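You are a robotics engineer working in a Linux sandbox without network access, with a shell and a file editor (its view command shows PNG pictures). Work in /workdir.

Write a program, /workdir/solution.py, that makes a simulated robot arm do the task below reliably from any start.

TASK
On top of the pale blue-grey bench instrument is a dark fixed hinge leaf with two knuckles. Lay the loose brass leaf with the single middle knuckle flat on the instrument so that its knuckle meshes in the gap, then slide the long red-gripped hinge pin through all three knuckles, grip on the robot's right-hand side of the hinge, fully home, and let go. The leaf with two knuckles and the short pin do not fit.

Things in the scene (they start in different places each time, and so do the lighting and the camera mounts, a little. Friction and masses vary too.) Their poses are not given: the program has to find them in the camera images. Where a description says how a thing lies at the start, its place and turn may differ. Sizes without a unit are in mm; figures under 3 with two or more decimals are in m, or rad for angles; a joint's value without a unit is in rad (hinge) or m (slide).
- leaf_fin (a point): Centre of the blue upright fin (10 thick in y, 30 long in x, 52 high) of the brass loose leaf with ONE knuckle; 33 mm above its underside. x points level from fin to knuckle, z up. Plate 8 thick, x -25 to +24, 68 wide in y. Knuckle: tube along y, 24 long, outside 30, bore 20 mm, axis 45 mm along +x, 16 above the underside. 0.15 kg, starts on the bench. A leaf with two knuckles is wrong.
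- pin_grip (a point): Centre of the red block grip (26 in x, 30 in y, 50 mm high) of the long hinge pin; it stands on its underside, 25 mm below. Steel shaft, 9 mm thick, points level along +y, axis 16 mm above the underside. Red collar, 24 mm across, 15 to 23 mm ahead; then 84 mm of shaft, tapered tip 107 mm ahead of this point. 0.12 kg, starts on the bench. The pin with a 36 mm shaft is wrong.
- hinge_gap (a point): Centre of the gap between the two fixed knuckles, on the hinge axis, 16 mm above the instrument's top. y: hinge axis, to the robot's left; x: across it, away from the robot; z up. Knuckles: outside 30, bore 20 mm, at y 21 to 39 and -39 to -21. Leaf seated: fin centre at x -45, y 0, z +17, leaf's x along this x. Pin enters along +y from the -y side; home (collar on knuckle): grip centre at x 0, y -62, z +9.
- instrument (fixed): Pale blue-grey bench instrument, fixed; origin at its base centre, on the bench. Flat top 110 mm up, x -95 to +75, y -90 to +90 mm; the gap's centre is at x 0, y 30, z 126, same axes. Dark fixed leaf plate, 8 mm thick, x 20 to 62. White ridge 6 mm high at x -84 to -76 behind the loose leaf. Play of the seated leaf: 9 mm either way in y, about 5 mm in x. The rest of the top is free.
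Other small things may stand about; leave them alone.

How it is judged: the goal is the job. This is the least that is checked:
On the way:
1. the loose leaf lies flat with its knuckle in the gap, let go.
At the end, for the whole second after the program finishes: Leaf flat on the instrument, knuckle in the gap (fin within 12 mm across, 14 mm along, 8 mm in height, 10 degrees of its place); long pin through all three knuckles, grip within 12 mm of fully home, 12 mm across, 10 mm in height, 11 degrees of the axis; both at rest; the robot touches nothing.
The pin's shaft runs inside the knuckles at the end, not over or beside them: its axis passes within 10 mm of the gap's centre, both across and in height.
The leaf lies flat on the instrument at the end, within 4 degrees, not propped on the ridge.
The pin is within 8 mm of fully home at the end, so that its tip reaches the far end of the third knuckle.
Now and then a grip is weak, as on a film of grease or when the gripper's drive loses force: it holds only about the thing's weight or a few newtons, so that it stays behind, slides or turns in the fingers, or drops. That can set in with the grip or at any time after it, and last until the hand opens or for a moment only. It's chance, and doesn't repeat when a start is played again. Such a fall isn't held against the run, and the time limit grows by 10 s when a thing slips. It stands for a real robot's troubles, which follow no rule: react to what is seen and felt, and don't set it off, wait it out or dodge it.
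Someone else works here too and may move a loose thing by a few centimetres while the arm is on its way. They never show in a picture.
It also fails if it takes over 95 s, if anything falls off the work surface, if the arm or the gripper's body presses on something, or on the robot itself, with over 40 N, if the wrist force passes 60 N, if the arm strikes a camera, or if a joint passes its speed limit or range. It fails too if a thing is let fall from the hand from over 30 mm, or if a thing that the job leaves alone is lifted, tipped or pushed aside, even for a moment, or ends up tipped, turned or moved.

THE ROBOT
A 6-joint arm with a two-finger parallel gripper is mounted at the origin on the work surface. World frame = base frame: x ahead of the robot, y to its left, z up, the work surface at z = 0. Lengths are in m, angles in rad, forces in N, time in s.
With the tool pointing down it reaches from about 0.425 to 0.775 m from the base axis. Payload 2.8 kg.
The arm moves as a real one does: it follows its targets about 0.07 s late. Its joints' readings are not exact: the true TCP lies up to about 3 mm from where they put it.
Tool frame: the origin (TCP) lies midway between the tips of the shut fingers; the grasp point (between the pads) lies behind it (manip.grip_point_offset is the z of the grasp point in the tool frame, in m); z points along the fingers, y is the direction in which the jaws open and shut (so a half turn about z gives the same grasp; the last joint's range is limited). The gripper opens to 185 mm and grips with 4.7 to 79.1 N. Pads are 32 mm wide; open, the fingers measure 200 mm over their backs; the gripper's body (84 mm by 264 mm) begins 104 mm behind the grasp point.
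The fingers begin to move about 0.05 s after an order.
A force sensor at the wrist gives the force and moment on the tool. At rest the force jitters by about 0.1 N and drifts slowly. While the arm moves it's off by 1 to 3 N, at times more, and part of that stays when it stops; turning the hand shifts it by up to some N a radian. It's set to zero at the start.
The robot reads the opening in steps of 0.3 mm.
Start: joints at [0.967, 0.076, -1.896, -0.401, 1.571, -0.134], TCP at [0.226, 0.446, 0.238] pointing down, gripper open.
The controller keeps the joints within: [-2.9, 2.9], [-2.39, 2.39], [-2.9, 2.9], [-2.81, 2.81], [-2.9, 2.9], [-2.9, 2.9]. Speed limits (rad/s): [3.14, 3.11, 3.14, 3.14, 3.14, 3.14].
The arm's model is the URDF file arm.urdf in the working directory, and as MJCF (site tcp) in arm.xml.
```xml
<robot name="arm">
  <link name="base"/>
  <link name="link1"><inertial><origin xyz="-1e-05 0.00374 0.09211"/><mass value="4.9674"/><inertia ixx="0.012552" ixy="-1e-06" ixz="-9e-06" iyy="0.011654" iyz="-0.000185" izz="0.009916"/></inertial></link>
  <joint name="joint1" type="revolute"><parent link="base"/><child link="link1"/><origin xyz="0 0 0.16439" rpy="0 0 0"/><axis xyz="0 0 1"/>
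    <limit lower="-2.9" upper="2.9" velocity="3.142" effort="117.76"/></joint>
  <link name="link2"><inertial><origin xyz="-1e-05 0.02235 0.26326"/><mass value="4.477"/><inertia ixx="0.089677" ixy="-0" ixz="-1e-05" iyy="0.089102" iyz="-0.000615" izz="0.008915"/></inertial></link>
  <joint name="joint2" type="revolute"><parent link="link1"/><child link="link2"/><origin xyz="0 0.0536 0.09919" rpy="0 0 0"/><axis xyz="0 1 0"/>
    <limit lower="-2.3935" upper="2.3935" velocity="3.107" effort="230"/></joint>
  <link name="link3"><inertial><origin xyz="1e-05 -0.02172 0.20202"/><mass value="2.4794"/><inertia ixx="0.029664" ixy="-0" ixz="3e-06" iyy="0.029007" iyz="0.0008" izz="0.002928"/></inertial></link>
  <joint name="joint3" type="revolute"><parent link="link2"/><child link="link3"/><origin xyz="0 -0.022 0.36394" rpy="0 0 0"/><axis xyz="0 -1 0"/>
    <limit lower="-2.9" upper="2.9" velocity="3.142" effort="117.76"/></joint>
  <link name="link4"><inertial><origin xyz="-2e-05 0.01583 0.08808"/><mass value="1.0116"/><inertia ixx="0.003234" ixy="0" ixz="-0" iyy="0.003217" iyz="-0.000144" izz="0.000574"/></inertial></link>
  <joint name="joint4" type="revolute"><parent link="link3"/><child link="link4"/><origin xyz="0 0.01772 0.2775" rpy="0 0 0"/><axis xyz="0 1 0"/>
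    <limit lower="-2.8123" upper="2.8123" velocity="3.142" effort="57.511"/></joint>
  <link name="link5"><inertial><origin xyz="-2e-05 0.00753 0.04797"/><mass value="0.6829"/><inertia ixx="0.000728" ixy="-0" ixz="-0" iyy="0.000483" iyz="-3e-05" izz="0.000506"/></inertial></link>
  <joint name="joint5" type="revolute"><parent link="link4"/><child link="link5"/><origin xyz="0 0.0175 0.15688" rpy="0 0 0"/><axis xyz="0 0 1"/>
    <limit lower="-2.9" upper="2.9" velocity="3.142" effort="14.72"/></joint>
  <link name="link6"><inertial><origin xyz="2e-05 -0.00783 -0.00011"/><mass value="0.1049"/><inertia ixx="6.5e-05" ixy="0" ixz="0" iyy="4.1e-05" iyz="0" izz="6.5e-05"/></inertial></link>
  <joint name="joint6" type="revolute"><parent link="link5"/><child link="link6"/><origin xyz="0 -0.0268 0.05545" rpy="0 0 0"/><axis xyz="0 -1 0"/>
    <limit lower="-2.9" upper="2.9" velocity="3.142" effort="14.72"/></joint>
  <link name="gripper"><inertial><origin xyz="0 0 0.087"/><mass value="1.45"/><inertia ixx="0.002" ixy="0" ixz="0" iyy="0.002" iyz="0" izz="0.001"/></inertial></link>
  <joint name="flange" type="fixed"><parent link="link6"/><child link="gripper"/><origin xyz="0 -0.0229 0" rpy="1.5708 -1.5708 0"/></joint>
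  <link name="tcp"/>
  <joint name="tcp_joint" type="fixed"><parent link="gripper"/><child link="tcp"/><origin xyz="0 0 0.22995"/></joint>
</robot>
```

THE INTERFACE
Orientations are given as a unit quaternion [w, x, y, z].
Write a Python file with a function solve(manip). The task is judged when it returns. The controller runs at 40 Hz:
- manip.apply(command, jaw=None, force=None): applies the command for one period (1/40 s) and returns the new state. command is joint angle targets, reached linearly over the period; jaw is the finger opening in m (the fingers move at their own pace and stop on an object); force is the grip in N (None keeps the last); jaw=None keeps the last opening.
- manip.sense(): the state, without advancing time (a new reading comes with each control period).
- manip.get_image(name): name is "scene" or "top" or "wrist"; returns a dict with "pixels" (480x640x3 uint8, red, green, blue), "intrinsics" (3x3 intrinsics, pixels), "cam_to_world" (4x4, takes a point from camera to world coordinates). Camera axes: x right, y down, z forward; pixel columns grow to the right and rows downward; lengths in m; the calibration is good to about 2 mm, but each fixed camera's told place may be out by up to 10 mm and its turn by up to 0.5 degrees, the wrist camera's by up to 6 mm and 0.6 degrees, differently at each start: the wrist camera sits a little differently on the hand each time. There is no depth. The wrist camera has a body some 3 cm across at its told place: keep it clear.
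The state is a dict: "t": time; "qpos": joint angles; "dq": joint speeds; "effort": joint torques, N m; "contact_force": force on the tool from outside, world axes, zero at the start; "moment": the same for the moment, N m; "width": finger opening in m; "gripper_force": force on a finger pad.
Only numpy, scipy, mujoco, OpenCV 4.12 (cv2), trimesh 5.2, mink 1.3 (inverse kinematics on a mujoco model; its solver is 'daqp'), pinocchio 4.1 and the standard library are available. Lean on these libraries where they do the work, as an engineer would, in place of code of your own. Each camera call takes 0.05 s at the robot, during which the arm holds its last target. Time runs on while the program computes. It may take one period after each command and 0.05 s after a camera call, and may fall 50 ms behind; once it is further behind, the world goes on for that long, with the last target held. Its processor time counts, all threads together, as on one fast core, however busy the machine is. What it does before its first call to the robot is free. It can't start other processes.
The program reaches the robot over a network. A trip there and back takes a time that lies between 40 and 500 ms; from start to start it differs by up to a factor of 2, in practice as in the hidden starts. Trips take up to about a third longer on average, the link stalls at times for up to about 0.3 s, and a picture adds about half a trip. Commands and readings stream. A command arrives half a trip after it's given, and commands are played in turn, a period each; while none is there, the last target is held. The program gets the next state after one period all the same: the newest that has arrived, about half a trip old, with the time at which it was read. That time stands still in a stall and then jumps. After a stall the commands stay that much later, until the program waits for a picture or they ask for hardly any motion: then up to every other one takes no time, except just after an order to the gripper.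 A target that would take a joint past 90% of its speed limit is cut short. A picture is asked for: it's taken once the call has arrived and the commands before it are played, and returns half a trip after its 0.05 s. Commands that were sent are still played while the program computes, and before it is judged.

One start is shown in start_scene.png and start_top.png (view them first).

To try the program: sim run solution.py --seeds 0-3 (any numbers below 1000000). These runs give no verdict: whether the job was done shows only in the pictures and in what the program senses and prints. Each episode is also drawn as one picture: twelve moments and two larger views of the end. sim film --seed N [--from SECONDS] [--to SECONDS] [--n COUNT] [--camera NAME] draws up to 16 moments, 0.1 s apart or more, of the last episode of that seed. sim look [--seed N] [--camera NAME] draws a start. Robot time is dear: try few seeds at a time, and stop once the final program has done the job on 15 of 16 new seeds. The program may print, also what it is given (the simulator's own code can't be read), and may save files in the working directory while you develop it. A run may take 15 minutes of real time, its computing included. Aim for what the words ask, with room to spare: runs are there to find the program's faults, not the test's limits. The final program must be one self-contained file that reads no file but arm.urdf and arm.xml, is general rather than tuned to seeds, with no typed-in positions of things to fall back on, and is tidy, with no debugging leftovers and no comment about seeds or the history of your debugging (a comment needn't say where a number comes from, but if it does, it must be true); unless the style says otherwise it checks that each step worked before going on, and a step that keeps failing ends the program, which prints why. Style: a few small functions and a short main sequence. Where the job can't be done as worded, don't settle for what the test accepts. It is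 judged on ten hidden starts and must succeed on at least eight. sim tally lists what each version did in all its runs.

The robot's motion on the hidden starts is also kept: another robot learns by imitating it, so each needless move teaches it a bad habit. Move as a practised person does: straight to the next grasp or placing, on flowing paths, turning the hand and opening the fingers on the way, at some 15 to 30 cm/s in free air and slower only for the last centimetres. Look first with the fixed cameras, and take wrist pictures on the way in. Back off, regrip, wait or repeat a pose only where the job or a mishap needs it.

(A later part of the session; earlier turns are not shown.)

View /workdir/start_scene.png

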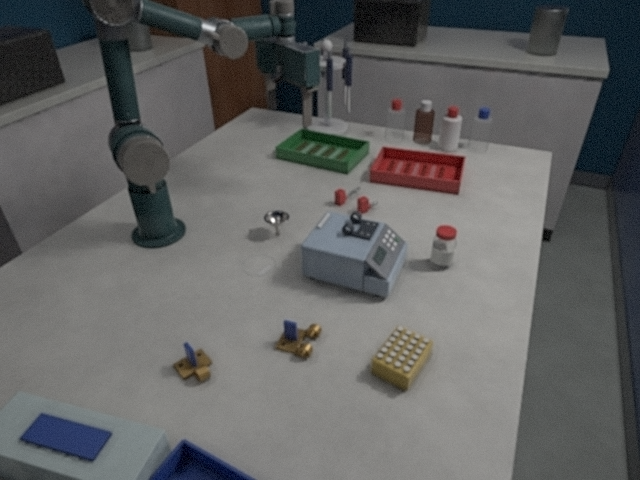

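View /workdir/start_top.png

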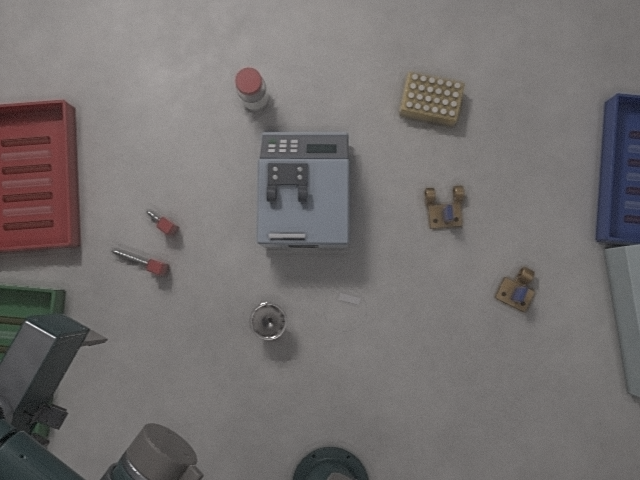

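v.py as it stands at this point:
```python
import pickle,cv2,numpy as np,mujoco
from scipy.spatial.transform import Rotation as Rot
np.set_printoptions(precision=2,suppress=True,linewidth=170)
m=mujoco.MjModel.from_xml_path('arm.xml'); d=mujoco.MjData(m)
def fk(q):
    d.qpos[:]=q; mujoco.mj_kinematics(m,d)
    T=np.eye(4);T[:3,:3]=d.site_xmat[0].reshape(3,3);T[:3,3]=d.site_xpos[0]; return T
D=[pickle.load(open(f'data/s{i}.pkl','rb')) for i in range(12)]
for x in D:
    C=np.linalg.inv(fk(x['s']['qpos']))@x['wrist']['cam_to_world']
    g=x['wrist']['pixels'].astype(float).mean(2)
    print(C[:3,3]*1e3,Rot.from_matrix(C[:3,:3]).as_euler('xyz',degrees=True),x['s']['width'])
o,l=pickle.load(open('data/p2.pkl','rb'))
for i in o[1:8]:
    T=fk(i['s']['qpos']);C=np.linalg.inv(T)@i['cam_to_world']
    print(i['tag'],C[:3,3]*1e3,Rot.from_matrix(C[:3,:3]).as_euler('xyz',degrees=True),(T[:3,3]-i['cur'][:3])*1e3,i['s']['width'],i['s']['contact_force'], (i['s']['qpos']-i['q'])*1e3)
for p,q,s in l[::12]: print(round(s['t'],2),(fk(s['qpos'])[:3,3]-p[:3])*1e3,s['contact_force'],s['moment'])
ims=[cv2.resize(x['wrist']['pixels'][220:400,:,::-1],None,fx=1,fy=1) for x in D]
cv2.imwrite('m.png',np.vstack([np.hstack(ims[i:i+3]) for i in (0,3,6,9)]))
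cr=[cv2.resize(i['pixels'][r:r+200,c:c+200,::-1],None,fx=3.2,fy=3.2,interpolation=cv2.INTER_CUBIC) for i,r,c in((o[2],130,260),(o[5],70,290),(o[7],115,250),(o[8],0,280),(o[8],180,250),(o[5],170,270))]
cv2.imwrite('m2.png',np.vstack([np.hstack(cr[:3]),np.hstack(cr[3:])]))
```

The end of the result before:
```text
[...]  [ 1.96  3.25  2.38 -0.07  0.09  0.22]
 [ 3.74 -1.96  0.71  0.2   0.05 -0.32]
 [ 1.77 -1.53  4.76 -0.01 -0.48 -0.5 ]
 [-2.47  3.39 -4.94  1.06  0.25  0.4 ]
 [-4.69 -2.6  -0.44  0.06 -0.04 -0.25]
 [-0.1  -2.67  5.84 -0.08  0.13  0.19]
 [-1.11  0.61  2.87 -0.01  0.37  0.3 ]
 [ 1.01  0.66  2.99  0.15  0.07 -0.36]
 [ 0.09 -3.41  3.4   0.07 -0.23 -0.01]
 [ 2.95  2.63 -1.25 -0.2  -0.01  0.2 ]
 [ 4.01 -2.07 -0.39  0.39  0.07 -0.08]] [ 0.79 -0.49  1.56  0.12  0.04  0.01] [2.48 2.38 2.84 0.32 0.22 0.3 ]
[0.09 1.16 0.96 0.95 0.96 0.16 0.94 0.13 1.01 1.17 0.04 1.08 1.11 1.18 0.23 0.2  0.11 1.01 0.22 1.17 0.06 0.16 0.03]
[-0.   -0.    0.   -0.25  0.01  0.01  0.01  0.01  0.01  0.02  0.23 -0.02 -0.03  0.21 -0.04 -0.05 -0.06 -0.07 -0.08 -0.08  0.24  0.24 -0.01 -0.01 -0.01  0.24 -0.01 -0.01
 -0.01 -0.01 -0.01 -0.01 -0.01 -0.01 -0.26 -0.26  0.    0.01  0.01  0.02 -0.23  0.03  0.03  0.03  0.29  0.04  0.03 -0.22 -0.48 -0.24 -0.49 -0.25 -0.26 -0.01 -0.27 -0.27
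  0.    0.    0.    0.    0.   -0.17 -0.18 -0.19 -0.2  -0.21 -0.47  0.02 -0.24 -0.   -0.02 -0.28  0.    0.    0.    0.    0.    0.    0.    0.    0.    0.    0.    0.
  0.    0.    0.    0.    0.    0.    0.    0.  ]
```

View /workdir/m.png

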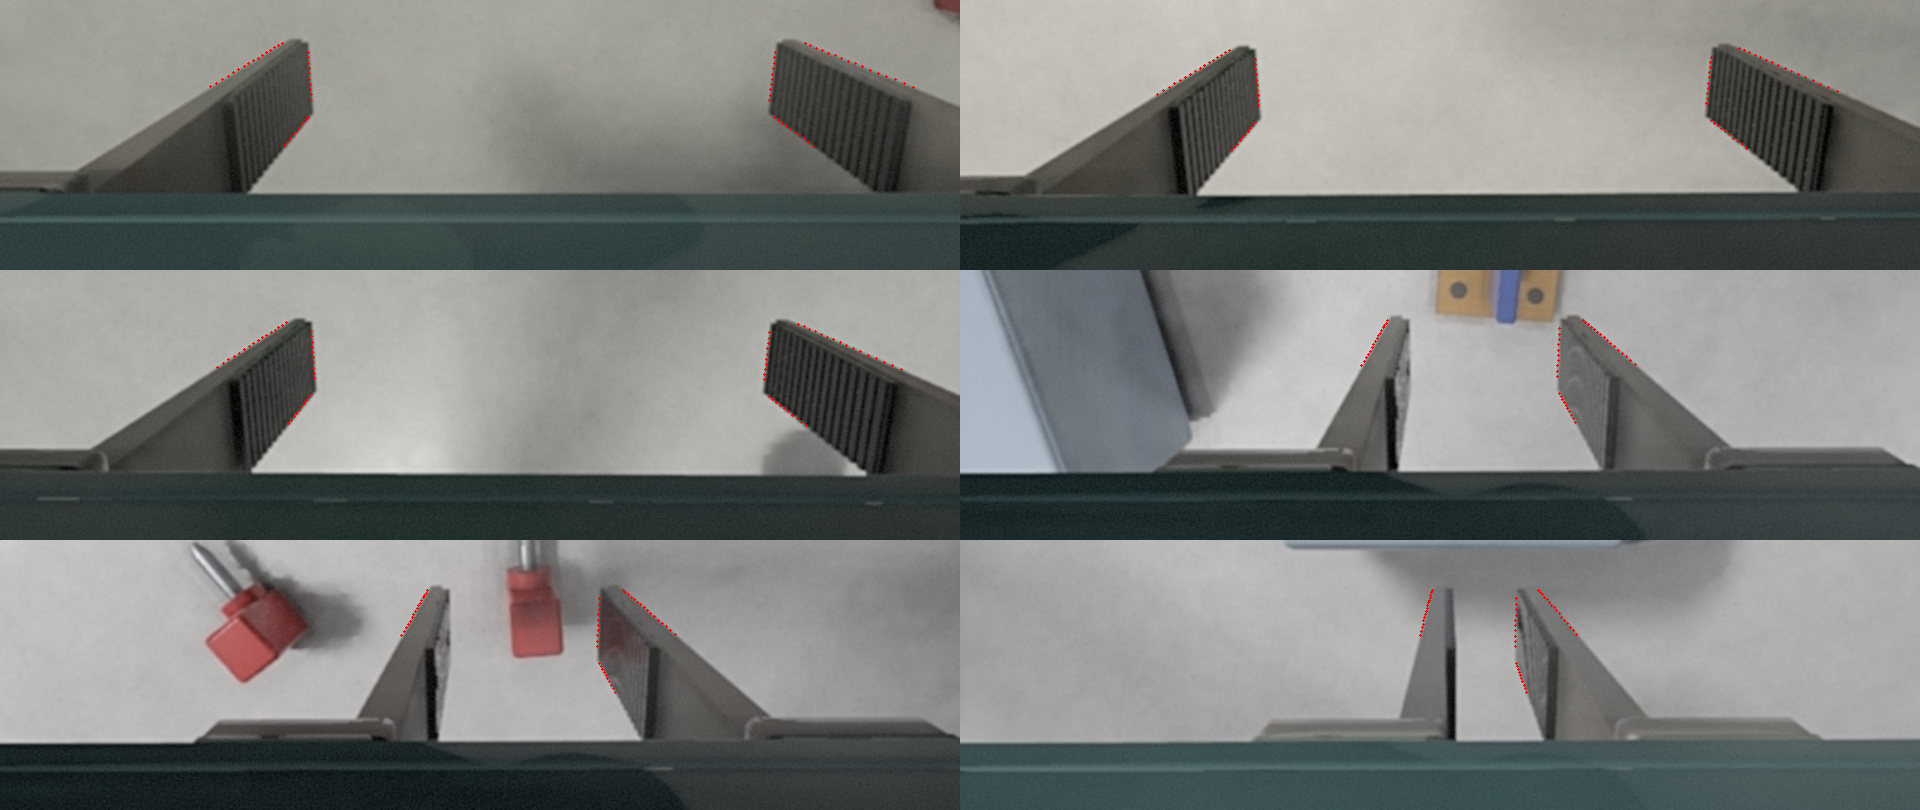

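```bash
cd /workdir; cat > part1.py <<'E'
"""Seat a loose hinge leaf on the bench instrument and slide the hinge pin through it."""
from collections import deque, namedtuple
from itertools import product

import cv2
import mink
import mujoco
import numpy as np
from scipy.spatial.transform import Rotation

cv2.setNumThreads(1)
MM = 0.001


class Failure(Exception):
    """A step that cannot be completed."""


# ---------------------------------------------------------------- geometry

def pose(x=0.0, y=0.0, z=0.0, yaw=0.0, pitch=0.0, roll=0.0):
    T = np.eye(4)
    T[:3, :3] = Rotation.from_euler("ZYX", [yaw, pitch, roll]).as_matrix()
    T[:3, 3] = x, y, z
    return T


def coords(T):
    """The inverse of pose(): x, y, z, yaw, pitch, roll."""
    return np.r_[T[:3, 3], Rotation.from_matrix(T[:3, :3]).as_euler("ZYX")]


def between(A, B):
    return np.linalg.solve(A, B)


def transform(T, points):
    return points @ T[:3, :3].T + T[:3, 3]


def box(xs, ys, zs):
    return np.array(list(product(xs, ys, zs))) * MM


def rod(axis, centre, radius, ends):
    """A cylinder along axis 0, 1 or 2; centre holds the other two coordinates."""
    angles = np.linspace(0, 2 * np.pi, 20, endpoint=False)
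    ring = centre + radius * np.c_[np.cos(angles), np.sin(angles)]
    return np.vstack([np.insert(ring, axis, end, axis=1) for end in ends]) * MM


# A model is a list of (cue, convex solids in mm); seen from above, later entries hide earlier ones.
# Each has its origin on the surface it stands on: under the fin, the grip or the gap.
# The leaf's x points to its knuckle and the pin's x along its shaft.
LEAF_MODEL = [
    ("brass", [box((-25, 24), (-34, 34), (0, 8)), box((24, 40), (-12, 12), (0, 8)), rod(1, (45, 16), 15, (-12, 12))]),
    ("blue", [box((-15, 15), (-5, 5), (8, 59))])]
PIN_MODEL = [
    ("steel", [np.vstack([rod(0, (0, 16), 4.5, (23, 98)), rod(0, (0, 16), 1.5, (107,))])]),
    ("red", [rod(0, (0, 16), 12, (15, 23)), box((-15, 15), (-13, 13), (0, 50))])]
HINGE_MODEL = [
    ("white", [box((-84, -76), (-36, 36), (0, 6))]),
    ("dark", [box((20, 62), (-39, 39), (0, 8))]
     + [box((5, 20), ys, (0, 8)) for ys in ((21, 39), (-39, -21))]
     + [rod(1, (0, 16), 15, ys) for ys in ((21, 39), (-39, -21))]),
    ("white", [rod(2, xy, 5, (9,)) for xy in product((33, 50), (-24, 24))])]
TOP_HEIGHT = 110 * MM
TOP = box((-95, 75), (-120, 60), (0,))


def finger_model(width):
    """Both fingers in the hand frame: origin at the TCP, x towards the wrist camera, z up the fingers."""
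    inner = width / MM / 2
    solids = []
    for side in (-1, 1):
        pad = box((-15.2, 15.2), side * (inner + np.array([0, 3])), (0.5, 55))
        tip = box((-15.2, 15.2), side * (inner + np.array([3, 7.3])), (0,))
        root = box((-15.2, 15.2), side * (inner + np.array([3, 12.5])), (105,))
        solids += [pad, np.vstack([tip, root])]
    return [("dark", solids)]


# ---------------------------------------------------------------- vision

class View:
    """One picture: its camera, a map for each cue, and the pixels that the hand hides."""

    def __init__(self, image, camera):
        self.K, self.camera, self.to_camera = image["intrinsics"], camera, np.linalg.inv(camera)
        r, g, b = cv2.split(cv2.GaussianBlur(image["pixels"].astype(np.float32), (5, 5), 0.8))
        self.light = (r + g + b) / 3 + 5
        level = np.log(cv2.max(r, b) + 10)
        scale = 1 / np.median(self.light[:320:8, ::8])
        self.cues = {"brass": (r - b) * scale, "blue": (b - r) * scale, "red": (r - g) * scale,
                     "dark": -level, "steel": -level, "white": level}
        self.hidden = np.zeros(r.shape, np.uint8)

    def project(self, points):
        p = transform(self.to_camera, points) @ self.K.T
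        return p[..., :2] / np.maximum(p[..., 2:], 0.01)

    def ray_point(self, pixel, height):
        ray = self.camera[:3, :3] @ np.linalg.solve(self.K, np.r_[pixel, 1])
        return self.camera[:3, 3] + ray * (height - self.camera[2, 3]) / ray[2]

    def paint(self, mask, points):
        cv2.fillConvexPoly(mask, cv2.convexHull(np.rint(self.project(points)).astype(np.int32)), 1)

    def hide(self, model, T):
        for _, solids in model:
            for solid in solids:
                self.paint(self.hidden, transform(T, solid))


def sample(image, pixels, outside=0):
    pixels = pixels.astype(np.float32)
    return cv2.remap(image, pixels[..., 0], pixels[..., 1], cv2.INTER_LINEAR, borderValue=outside)


def silhouette(view, solid, T):
    """Points on the solid every few pixels round its silhouette, and their outward normals in the picture."""
    pixels = view.project(transform(T, solid))
    hull = cv2.convexHull(pixels.astype(np.float32), returnPoints=False).ravel()
    hull = np.r_[hull, hull[0]]
    sides = np.diff(pixels[hull], axis=0)
    lengths = np.linalg.norm(sides, axis=1) + 1e-9
    run = np.r_[0, np.cumsum(lengths)]
    marks = np.linspace(1, run[-1], int(np.clip(run[-1] / 2.5, 4, 250)), endpoint=False)
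    points = np.column_stack([np.interp(marks, run, c) for c in solid[hull].T])
    normals = (sides[:, ::-1] * (1, -1) / lengths[:, None])[np.searchsorted(run, marks) - 1]
    return points, normals


def find_edges(view, model, T, reach):
    """Rows of model point (3), normal (2), offset to the nearest edge in pixels, its contrast, and model entry."""
    covered = cv2.dilate(view.hidden, np.ones((5, 5), np.uint8))
    steps = np.arange(-reach - 1, reach + 1.25, 0.5)
    rows = []
    for index, (cue, solids) in reversed(list(enumerate(model))):
        points, normals = map(np.vstack, zip(*(silhouette(view, solid, T) for solid in solids)))
        pixels = view.project(transform(T, points))
        for solid in solids:
            view.paint(covered, transform(T, solid))
        seen = sample(covered, np.rint(pixels + 2 * normals)[None], outside=1)[0] == 0
        if not seen.any():
            continue
        points, normals, pixels = points[seen], normals[seen], pixels[seen]
        profile = sample(view.cues[cue], pixels[:, None] + steps[:, None] * normals[:, None], outside=np.nan)
        fall, at = np.nan_to_num(profile[:, :-4] - profile[:, 4:]), steps[2:-2]
        peak = np.argmax(fall * (1 - 0.5 * (at / reach) ** 2), axis=1)
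        contrast = fall[np.arange(len(peak)), peak]
        weight = np.maximum(fall - 0.6 * contrast[:, None], 0) * (abs(at - at[peak, None]) <= 1.5) + 1e-9
        offset = weight @ at / weight.sum(axis=1)
        rows.append(np.c_[points, normals, offset, contrast, np.full(len(peak), index)])
    return np.vstack(rows) if rows else np.empty((0, 8))


def fit(view, model, guess, spread, reaches=(8, 5, 3, 3), pivot=np.eye(4)):
    """Pull the model's outline onto the picture's edges. spread is how far each of coords() may stray from
    the guess, about the pivot. Returns the pose and the share of the outline that found its edge."""
    free = np.flatnonzero(spread)
    nudges = [pivot @ pose(*(0.01 * np.eye(6)[i] * spread[i])) @ np.linalg.inv(pivot) for i in free]
    T, shift = guess, np.zeros(6)
    for reach in reaches:
        edges = find_edges(view, model, T, reach)
        if len(edges) < 10:
            return guess, 0.0
        points, normals, offset, clear = edges[:, :3], edges[:, 3:5], edges[:, 5], edges[:, 6] > 0.04
        pixels = view.project(transform(T, points))
        J = np.column_stack([100 * np.sum((view.project(transform(T @ n, points)) - pixels) * normals, axis=1)
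                             for n in nudges])
        step = np.zeros(len(free))
        for tolerance in reach / np.array([2, 3, 5, 5]):
            weight = clear / (1 + ((offset - J @ step) / tolerance) ** 2) ** 2
            step = np.linalg.solve(J.T * weight @ J + np.eye(len(free)), J.T * weight @ offset - shift[free])
        shift[free] += step
        T = guess @ pivot @ pose(*(shift * spread)) @ np.linalg.inv(pivot)
    good = clear & (abs(offset - J @ step) < 1.2)
    return T, float(np.mean([good[edges[:, 7] == i].mean() for i in np.unique(edges[:, 7])]))
E
cat > dv.py <<'E'
import pickle,cv2,numpy as np,mujoco,time
np.set_printoptions(precision=2,suppress=True,linewidth=170)
_m=mujoco.MjModel.from_xml_path('arm.xml'); _d=mujoco.MjData(_m)
def fk(q):
    _d.qpos[:]=q; mujoco.mj_kinematics(_m,_d)
    T=np.eye(4);T[:3,:3]=_d.site_xmat[0].reshape(3,3)@np.diag([1,-1,-1]);T[:3,3]=_d.site_xpos[0]; return T
U=np.array([1e3,1e3,1e3,57.3,57.3,57.3])
def draw(S,px,view,items,size=200,z=3,c=None):
    im=cv2.resize(px[...,::-1],None,fx=z,fy=z,interpolation=cv2.INTER_CUBIC)
    for model,T in items:
        e=S.find_edges(view,model,T,3);u=view.project(S.transform(T,e[:,:3]))
        if c is None and len(u): c=(u.min(0)+u.max(0))/2
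        for p,r in zip(u,e): cv2.circle(im,tuple(np.rint((p+.5)*z-.5).astype(int)),1,(0,255,0) if abs(r[5])<1.2 and r[6]>.04 else (255,0,255),-1)
    if c is None:c=(320,240)
    return cv2.getRectSubPix(im,(int(size*z),int(size*z)),(float(c[0]*z),float(c[1]*z)))
def grid(ims,n,name='m.png'):
    ims=list(ims)+[np.zeros_like(ims[0])]*(-len(ims)%n)
    cv2.imwrite(name,np.vstack([np.hstack(ims[i:i+n]) for i in range(0,len(ims),n)]))
E
cat > t1.py <<'E'
from dv import *
import part1 as S
from part1 import *
def calib(im,s):
    H=fk(s['qpos']);C=between(H,im['cam_to_world']);v=View(im,C);v.hidden[312:]=1
    T,sc=fit(v,finger_model(s['width']),np.eye(4),np.array([3e-3]*3+[.005]*3),(16,8,4,3,3),C)
    return between(T,C),sc,coords(between(C,between(T,C)))*U,v,T
for i in range(12):
    d=pickle.load(open(f'data/s{i}.pkl','rb'));t=time.time();r=calib(d['wrist'],d['s']);print(r[1:3],time.time()-t)
o,l=pickle.load(open('data/p2.pkl','rb'))
C,_,_,v,T=calib(o[1],o[1]['s'])
ims=[draw(S,o[1]['pixels'],v,[(finger_model(.1847),T)],c=(150,280))]
pl=np.array([.02,.02,0,.3,0,0]);p6=np.array([.02,.02,.02,.3,.3,.3])
for k,model,g in((2,LEAF_MODEL,pose(.605,-.192,0,-.05)),(4,HINGE_MODEL,pose(.585,.108,.11,.2)),(5,HINGE_MODEL,pose(.585,.108,.11,.2)),(6,PIN_MODEL,pose(.575,.337,0,1.2)),(7,HINGE_MODEL,pose(.585,.108,.11,.2))):
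    H=fk(o[k]['s']['qpos']);v=View(o[k],H@C);v.hidden[312:]=1;v.hide(finger_model(o[k]['s']['width']),H)
    t=time.time();T,sc=fit(v,model,g,pl,(20,16,8,5,3,3));print(o[k]['tag'],coords(T)*U,sc,time.time()-t)
    T6,sc=fit(v,model,T,p6);print('   6dof',coords(T6)*U,sc)
    ims.append(draw(S,o[k]['pixels'],v,[(model,T)],size=600/(2.2 if model is HINGE_MODEL else 3),z=2.2 if model is HINGE_MODEL else 3)[:599,:599])
grid([i[:599,:599] for i in ims],3)
E
python3 t1.py
```

View /workdir/m.png

```text
(0.867816091954023, array([-2.53, -3.22,  0.46,  0.41,  0.15,  0.14])) 0.027390003204345703
(0.9835164835164835, array([ 3.03, -2.02, -0.03,  0.22,  0.08,  0.22])) 0.01784992218017578
(0.976878612716763, array([-1.74, -3.74, -1.99, -0.36, -0.15,  0.1 ])) 0.01627516746520996
(0.8162162162162162, array([ 0.26, -1.88,  1.92, -0.53, -0.26, -0.15])) 0.014773845672607422
(0.9742268041237113, array([-0.85,  2.89, -4.49,  0.4 ,  0.02,  0.22])) 0.018260717391967773
(0.6063829787234043, array([-2.08, -0.99, -2.11, -0.19, -0.1 , -0.39])) 0.01573324203491211
(0.9725274725274725, array([-2.51, -0.92,  3.71,  0.21,  0.02,  0.24])) 0.015738964080810547
(0.825136612021858, array([ 1.5 , -2.34,  0.55, -1.08, -0.32,  0.14])) 0.014420747756958008
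(0.9782608695652174, array([ 0.89, -1.22,  0.69, -0.41, -0.11,  0.23])) 0.016874313354492188
(0.9838709677419355, array([-3.14, -0.94,  1.29, -0.03, -0.11, -0.25])) 0.01648259162902832
(0.9779005524861878, array([ 2.69, -2.41, -3.84,  0.25,  0.15,  0.09])) 0.014886617660522461
(0.9823529411764705, array([-2.49, -3.51, -3.09, -0.19, -0.26,  0.22])) 0.016186952590942383
leaf [ 601.92 -191.98    0.      6.26    0.      0.  ] 0.08214804063860667 0.013132095336914062
   6dof [ 607.88 -185.08   33.3    -5.1    -0.88   -0.7 ] 0.1582775340567998
inst [590.6  106.72 110.    11.14   0.     0.  ] 0.7487906472391045 0.022399187088012695
   6dof [590.6  106.23 110.56  11.33   3.09  -1.73] 0.8066094197241739
inst2 [590.5  106.55 110.    11.56   0.     0.  ] 0.7113370858841092 0.0226285457611084
   6dof [590.56 106.35 110.6   11.38   3.4   -1.63] 0.7803639846743294
pin [584.05 323.42   0.    76.31   0.     0.  ] 0.3995437150426847 0.008586406707763672
   6dof [582.76 313.75 -14.33  73.52   4.96  -1.62] 0.8209876543209876
ins [591.65 107.03 110.    10.73   0.     0.  ] 0.6322328476017001 0.022063493728637695
   6dof [591.9  106.99 109.94  11.34   1.47   1.68] 0.6564430387265384
```

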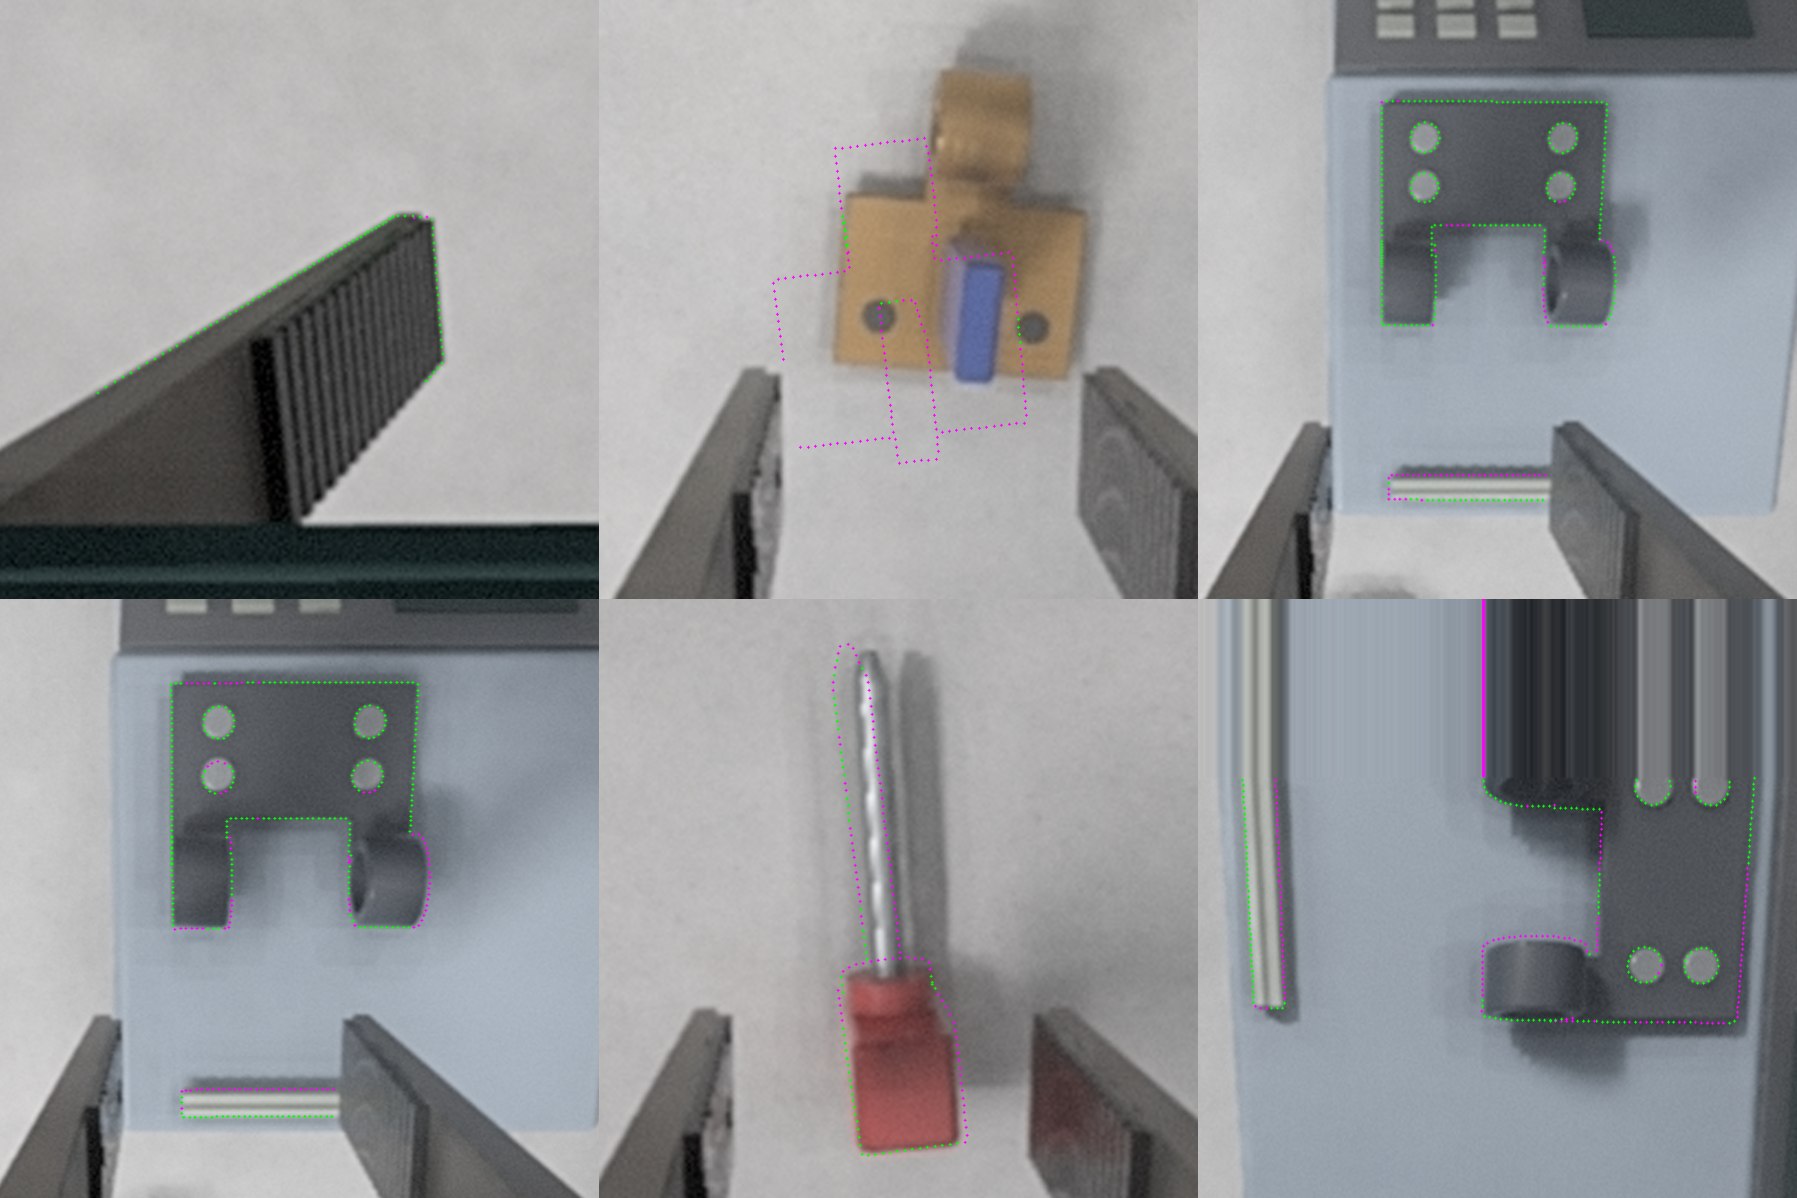

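```bash
cd /workdir; python3 - <<'E'
s=open('part1.py').read()
a=s.index('def find_edges'); 
s=s[:a]+'''def outline(view, model, T):
    """For each entry of the model that shows: its cue, and the points, pixels and normals of its outline."""
    covered = cv2.dilate(view.hidden, np.ones((5, 5), np.uint8))
    for cue, solids in reversed(model):
        points, normals = map(np.vstack, zip(*(silhouette(view, solid, T) for solid in solids)))
        pixels = view.project(transform(T, points))
        for solid in solids:
            view.paint(covered, transform(T, solid))
        seen = sample(covered, np.rint(pixels + 2 * normals)[None], outside=1)[0] == 0
        if seen.sum() > 3:
            yield view.cues[cue], points[seen], pixels[seen], normals[seen]


def find_edges(cue, pixels, normals, reach):
    """How far along each normal the cue falls most steeply, in pixels, and by how much."""
    steps = np.arange(-reach - 1, reach + 1.25, 0.5)
    profile = sample(cue, pixels[:, None] + steps[:, None] * normals[:, None], outside=np.nan)
    fall, at = np.nan_to_num(profile[:, :-4] - profile[:, 4:]), steps[2:-2]
    peak = np.argmax(fall * (1 - 0.5 * (at / reach) ** 2), axis=1)
    contrast = fall[np.arange(len(peak)), peak]
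    weight = np.maximum(fall - 0.6 * contrast[:, None], 0) * (abs(at - at[peak, None]) <= 1.5) + 1e-9
    return weight @ at / weight.sum(axis=1), contrast


def best_shift(entries, search):
    """The shift in the picture, of up to search pixels, that lays an outline on the clearest edges."""
    shifts = np.array(list(product(np.arange(-search, search + 1, 2), repeat=2)))
    total = 0
    for cue, _, pixels, normals in entries:
        at, out = pixels[::2] + shifts[:, None], 1.5 * normals[::2]
        fall = sample(cue, at - out, np.nan) - sample(cue, at + out, np.nan)
        total += np.clip(np.nan_to_num(fall), -0.3, 0.3).sum(axis=1)
    return shifts[np.argmax(total)]


def fit(view, model, guess, spread, search=8, pivot=np.eye(4)):
    """Pull the model's outline onto the picture's edges. spread is how far each of coords() may stray from
    the guess, about the pivot. Returns the pose and the share of the outline that found its edge."""
    free, unpivot = np.flatnonzero(spread), np.linalg.inv(pivot)
    nudges = [pivot @ pose(*(0.01 * np.eye(6)[i] * spread[i])) @ unpivot for i in free]
    T, moved = guess, np.zeros(6)
    for reach in (6, 5, 3, 3):
        entries = list(outline(view, model, T))
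        if not entries:
            return guess, 0.0
        shift = best_shift(entries, search) if T is guess else np.zeros(2)
        offset, contrast = np.hstack([find_edges(cue, pixels + shift, normals, reach)
                                      for cue, _, pixels, normals in entries])
        points, pixels, normals = (np.vstack([entry[i] for entry in entries]) for i in (1, 2, 3))
        offset, clear = offset + normals @ shift, contrast > 0.04
        J = np.column_stack([100 * np.sum((view.project(transform(T @ nudge, points)) - pixels) * normals, axis=1)
                             for nudge in nudges])
        error = offset - normals @ shift
        for tolerance in reach / np.array([1, 2, 3, 4]):
            weight = clear / (1 + (error / tolerance) ** 2) ** 2
            step = np.linalg.solve(J.T * weight @ J + np.eye(len(free)), J.T * weight @ offset - moved[free])
            error = offset - J @ step
        moved[free] += step
        T = guess @ pivot @ pose(*(moved * spread)) @ unpivot
    found = np.split(clear & (abs(error) < 1.2), np.cumsum([len(entry[1]) for entry in entries])[:-1])
    return T, float(np.mean([share.mean() for share in found]))


def coverage(view, model, poses):
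    """For each of many poses, how much of the model lies on pixels that look like it."""
    total = 0
    for cue, solids in model:
        for solid in solids:
            inner = np.vstack([solid.mean(axis=0) + k * (solid - solid.mean(axis=0)) for k in (0.2, 0.5, 0.8)])
            points = inner @ poses[:, :3, :3].transpose(0, 2, 1) + poses[:, None, :3, 3]
            total += sample(view.presence(cue), view.project(points)).mean(axis=1)
    return total


def best_fit(view, model, guesses, spread, tries, pivot=np.eye(4)):
    """Fit from the most promising few of many guesses, no two of them alike, and keep the best."""
    promise, fits = coverage(view, model, guesses), []
    corners = np.vstack([solid[[0, -1]] for _, solids in model for solid in solids])
    placed = np.array([transform(T, corners) for T in guesses])
    for _ in range(tries):
        i = np.argmax(promise)
        fits.append(fit(view, model, guesses[i], spread, 4, pivot))
        promise[np.linalg.norm(placed - placed[i], axis=2).max(axis=1) < 10 * MM] = -1
    return max(fits, key=lambda result: result[1])


def blobs(mask):
    """The centre pixel and area of each patch of a mask."""
    _, _, stats, centres = cv2.connectedComponentsWithStats(mask.astype(np.uint8))
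    return zip(centres[1:], stats[1:, cv2.CC_STAT_AREA])


FLAT = np.array([10 * MM, 10 * MM, 0, 0.2, 0, 0])
TURNS = np.array([pose(yaw=yaw) for yaw in np.radians(np.arange(-180, 180, 3))])


def find_part(view, model, height=0):
    results = []
    cue, solids = model[-1]
    handle = solids[-1].mean(axis=0)
    for pixel, area in blobs(view.presence(cue) > 0.9):
        centre = view.ray_point(pixel, height + handle[2])
        size = area * (transform(view.to_camera, centre)[2] / view.K[0, 0] / MM) ** 2
        if 120 < size < 3000:
            results.append((size,)+best_fit(view, model, pose(*centre[:2], height) @ TURNS, FLAT, 2))
    return results


def find_hinge(view):
    """The hinge frame from the overhead picture, starting from the pale blue patch of the instrument."""
    tint = cv2.blur(view.cues["blue"], (7, 7))
    tint -= np.median(tint[::4, ::4])
    patches, _ = cv2.findContours(((tint > 0.07) & (view.light > 0.7 * view.grey)).astype(np.uint8),
                                  cv2.RETR_EXTERNAL, cv2.CHAIN_APPROX_SIMPLE)
    fits = []
    for patch in patches:
        a, b, c, d = (view.ray_point(p, TOP_HEIGHT) for p in cv2.boxPoints(cv2.minAreaRect(patch)))
        if all(0.14 < np.linalg.norm(side) < 0.27 for side in (a - b, b - c)):
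            yaw = np.arctan2(*(a - b)[1::-1])
            for turn in np.arange(4) * np.pi / 2:
                guess = pose(*(a + c) / 2, yaw + turn) @ pose(*-TOP.mean(axis=0))
                fits.append(fit(view, HINGE_MODEL, guess, 2 * FLAT, search=16))
    return fits
'''
s=s.replace('''        scale = 1 / np.median(self.light[:320:8, ::8])
        self.cues = {"brass": (r - b) * scale, "blue": (b - r) * scale, "red": (r - g) * scale,
''','''        self.grey = np.median(self.light[:320:8, ::8])
        self.cues = {"brass": (r - b) / self.grey, "blue": (b - r) / self.grey, "red": (r - g) / self.grey,
''')
s=s.replace('''        self.hidden = np.zeros(r.shape, np.uint8)
''','''        self.hidden = np.zeros(r.shape, np.uint8)
        self.presence = cache(self.presence)

    def presence(self, cue):
        """From 0 to 1, how much each pixel looks like the cue. Steel has no colour: it shows by its edges."""
        if cue == "steel":
            slope = cv2.magnitude(*(cv2.Sobel(self.cues[cue], -1, *order) for order in ((1, 0), (0, 1))))
            return np.clip(cv2.blur(slope, (3, 3)) / 0.5, 0, 1)
        return np.clip(self.cues[cue] * self.grey / self.light / {"brass": 0.4, "blue": 0.35, "red": 0.55}[cue], 0, 1)
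''')
s=s.replace("from itertools","from functools import cache\nfrom itertools")
open('part1.py','w').write(s)
s=open('dv.py').read()
a=s.index("        e=S.find");b=s.index("    if c is None:c=")
s=s[:a]+'''        E=list(S.outline(view,model,T))
        if c is None and E: u=np.vstack([e[2] for e in E]);c=(u.min(0)+u.max(0))/2
        for cue,_,u,n in E:
            for p,o,k in zip(u,*S.find_edges(cue,u,n,3)): cv2.circle(im,tuple(np.rint((p+.5)*z-.5).astype(int)),1,(0,255,0) if abs(o)<1.2 and k>.04 else (255,0,255),-1)
'''+s[b:]
open('dv.py','w').write(s)
E
cat > t1.py <<'E'
from dv import *
import part1 as S
from part1 import *
def calib(im,s):
    H=fk(s['qpos']);C=between(H,im['cam_to_world']);v=View(im,C);v.hidden[320:]=1
    T,sc=fit(v,finger_model(s['width']),np.eye(4),np.array([3e-3]*3+[.005]*3),18,C)
    return between(T,C),sc,coords(between(C,between(T,C)))*U,v,T
ims=[]
for i in range(12):
    d=pickle.load(open(f'data/s{i}.pkl','rb'));t=time.time();r=calib(d['wrist'],d['s']);print(i,r[1:3],time.time()-t)
    t=time.time();v=View(d['top'],d['top']['cam_to_world'])
    h=find_hinge(v);t1=time.time();L=find_part(v,LEAF_MODEL);t2=time.time();P=find_part(v,PIN_MODEL);t3=time.time()
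    print('  t',np.array([t1-t,t2-t1,t3-t2]),' hinge',np.array([x[1] for x in h]))
    for x in L+P: print('    ',int(x[0]),coords(x[1])[[0,1,3]]*U[[0,1,3]],round(x[2],2))
    ims.append(draw(S,d['top']['pixels'],v,[(HINGE_MODEL,max(h,key=lambda r:r[1])[0]),(LEAF_MODEL,max(L,key=lambda r:r[2])[1]),(PIN_MODEL,max(P,key=lambda r:r[2])[1])],size=460,z=1.4,c=(300,240))[130:490])
grid(ims,3)
o,l=pickle.load(open('data/p2.pkl','rb'))
C,_,_,v,T=calib(o[1],o[1]['s'])
p6=np.array([.02,.02,.02,.3,.3,.3]);ims=[]
for k,model in((2,LEAF_MODEL),(4,PIN_MODEL),(6,PIN_MODEL)):
    H=fk(o[k]['s']['qpos']);v=View(o[k],H@C);v.hidden[320:]=1;v.hide(finger_model(o[k]['s']['width']),H)
    t=time.time();R=find_part(v,model);print(time.time()-t)
    for x in R: print('    ',int(x[0]),coords(x[1])[[0,1,3]]*U[[0,1,3]],round(x[2],2))
    T=max(R,key=lambda r:r[2])[1]
    T6,sc=fit(v,model,T,p6);print('   6dof',coords(T6)*U,sc)
    ims.append(draw(S,o[k]['pixels'],v,[(model,T)]))
grid(ims,3,'m2.png')
E
python3 t1.py
```

View /workdir/m.png

View /workdir/m2.png

```text
0 (0.8783068783068783, array([-2.61, -3.21,  0.48,  0.4 ,  0.17,  0.14])) 0.019012451171875
  t [0.04 0.02 0.03]  hinge [0.2  0.19 0.95 0.25]
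     197 [ 602.66 -308.72   11.73] 0.97
     519 [ 419.35 -646.61  -52.88] 0.15
     2134 [ 867.37  307.67 -107.7 ] 0.45
     600 [581.99 327.52  73.56] 0.57
     586 [427.05 317.21 102.98] 0.72
1 (0.9796954314720813, array([ 3.09, -2.07, -0.02,  0.22,  0.07,  0.2 ])) 0.015025138854980469
  t [0.05 0.05 0.05]  hinge [0.27 0.25 0.24 0.93]
     140 [ 611.44 -193.5    -5.99] 0.97
     985 [ 408.43 -636.6    30.33] 0.37
     173 [ 388.54 -246.58   42.77] 0.49
     2068 [875.89 263.21 -26.9 ] 0.45
     585 [576.97 333.28  70.67] 0.71
     560 [436.69 376.69 100.14] 0.49
2 (0.9788359788359788, array([-1.7 , -3.81, -1.98, -0.36, -0.16,  0.08])) 0.013159990310668945
  t [0.04 0.01 0.04]  hinge [0.33 0.25 0.92 0.26]
     169 [ 401.4  -256.29   22.74] 0.45
     1935 [ 880.64  216.12 -137.68] 0.42
     1990 [790.46 647.94 -94.32] 0.26
     980 [ 660.45  577.34 -171.6 ] 0.32
     143 [540.4  565.11   2.91] 0.35
3 (0.8636363636363636, array([ 1.1 , -2.31,  1.88, -0.48, -0.45, -0.29])) 0.014986753463745117
  t [0.04 0.01 0.05]  hinge [0.24 0.4  0.21 0.91]
     163 [ 426.77 -292.39   54.85] 0.45
     1005 [ 851.5   220.26 -117.71] 0.45
     273 [711.21 575.49  94.6 ] 0.35
     130 [606.25 669.43  23.94] 0.3
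     503 [581.31 264.07  84.64] 0.57
     567 [406.58 381.3   68.63] 0.52
4 (0.9759615384615384, array([-0.83,  2.88, -4.48,  0.4 ,  0.02,  0.22])) 0.016150474548339844
  t [0.05 0.   0.04]  hinge [0.29 0.2  0.97 0.26]
     2026 [870.76 212.62  22.72] 0.35
     531 [585.13 317.03 118.16] 0.4
     587 [487.43 257.94 108.8 ] 0.73
Traceback (most recent call last):
  File "/workdir/t1.py", line 15, in <module>
    ims.append(draw(S,d['top']['pixels'],v,[(HINGE_MODEL,max(h,key=lambda r:r[1])[0]),(LEAF_MODEL,max(L,key=lambda r:r[2])[1]),(PIN_MODEL,max(P,key=lambda r:r[2])[1])],size=460,z=1.4,c=(300,240))[130:490])
                                                                                                  ~~~^^^^^^^^^^^^^^^^^^^^^
ValueError: max() iterable argument is empty
```

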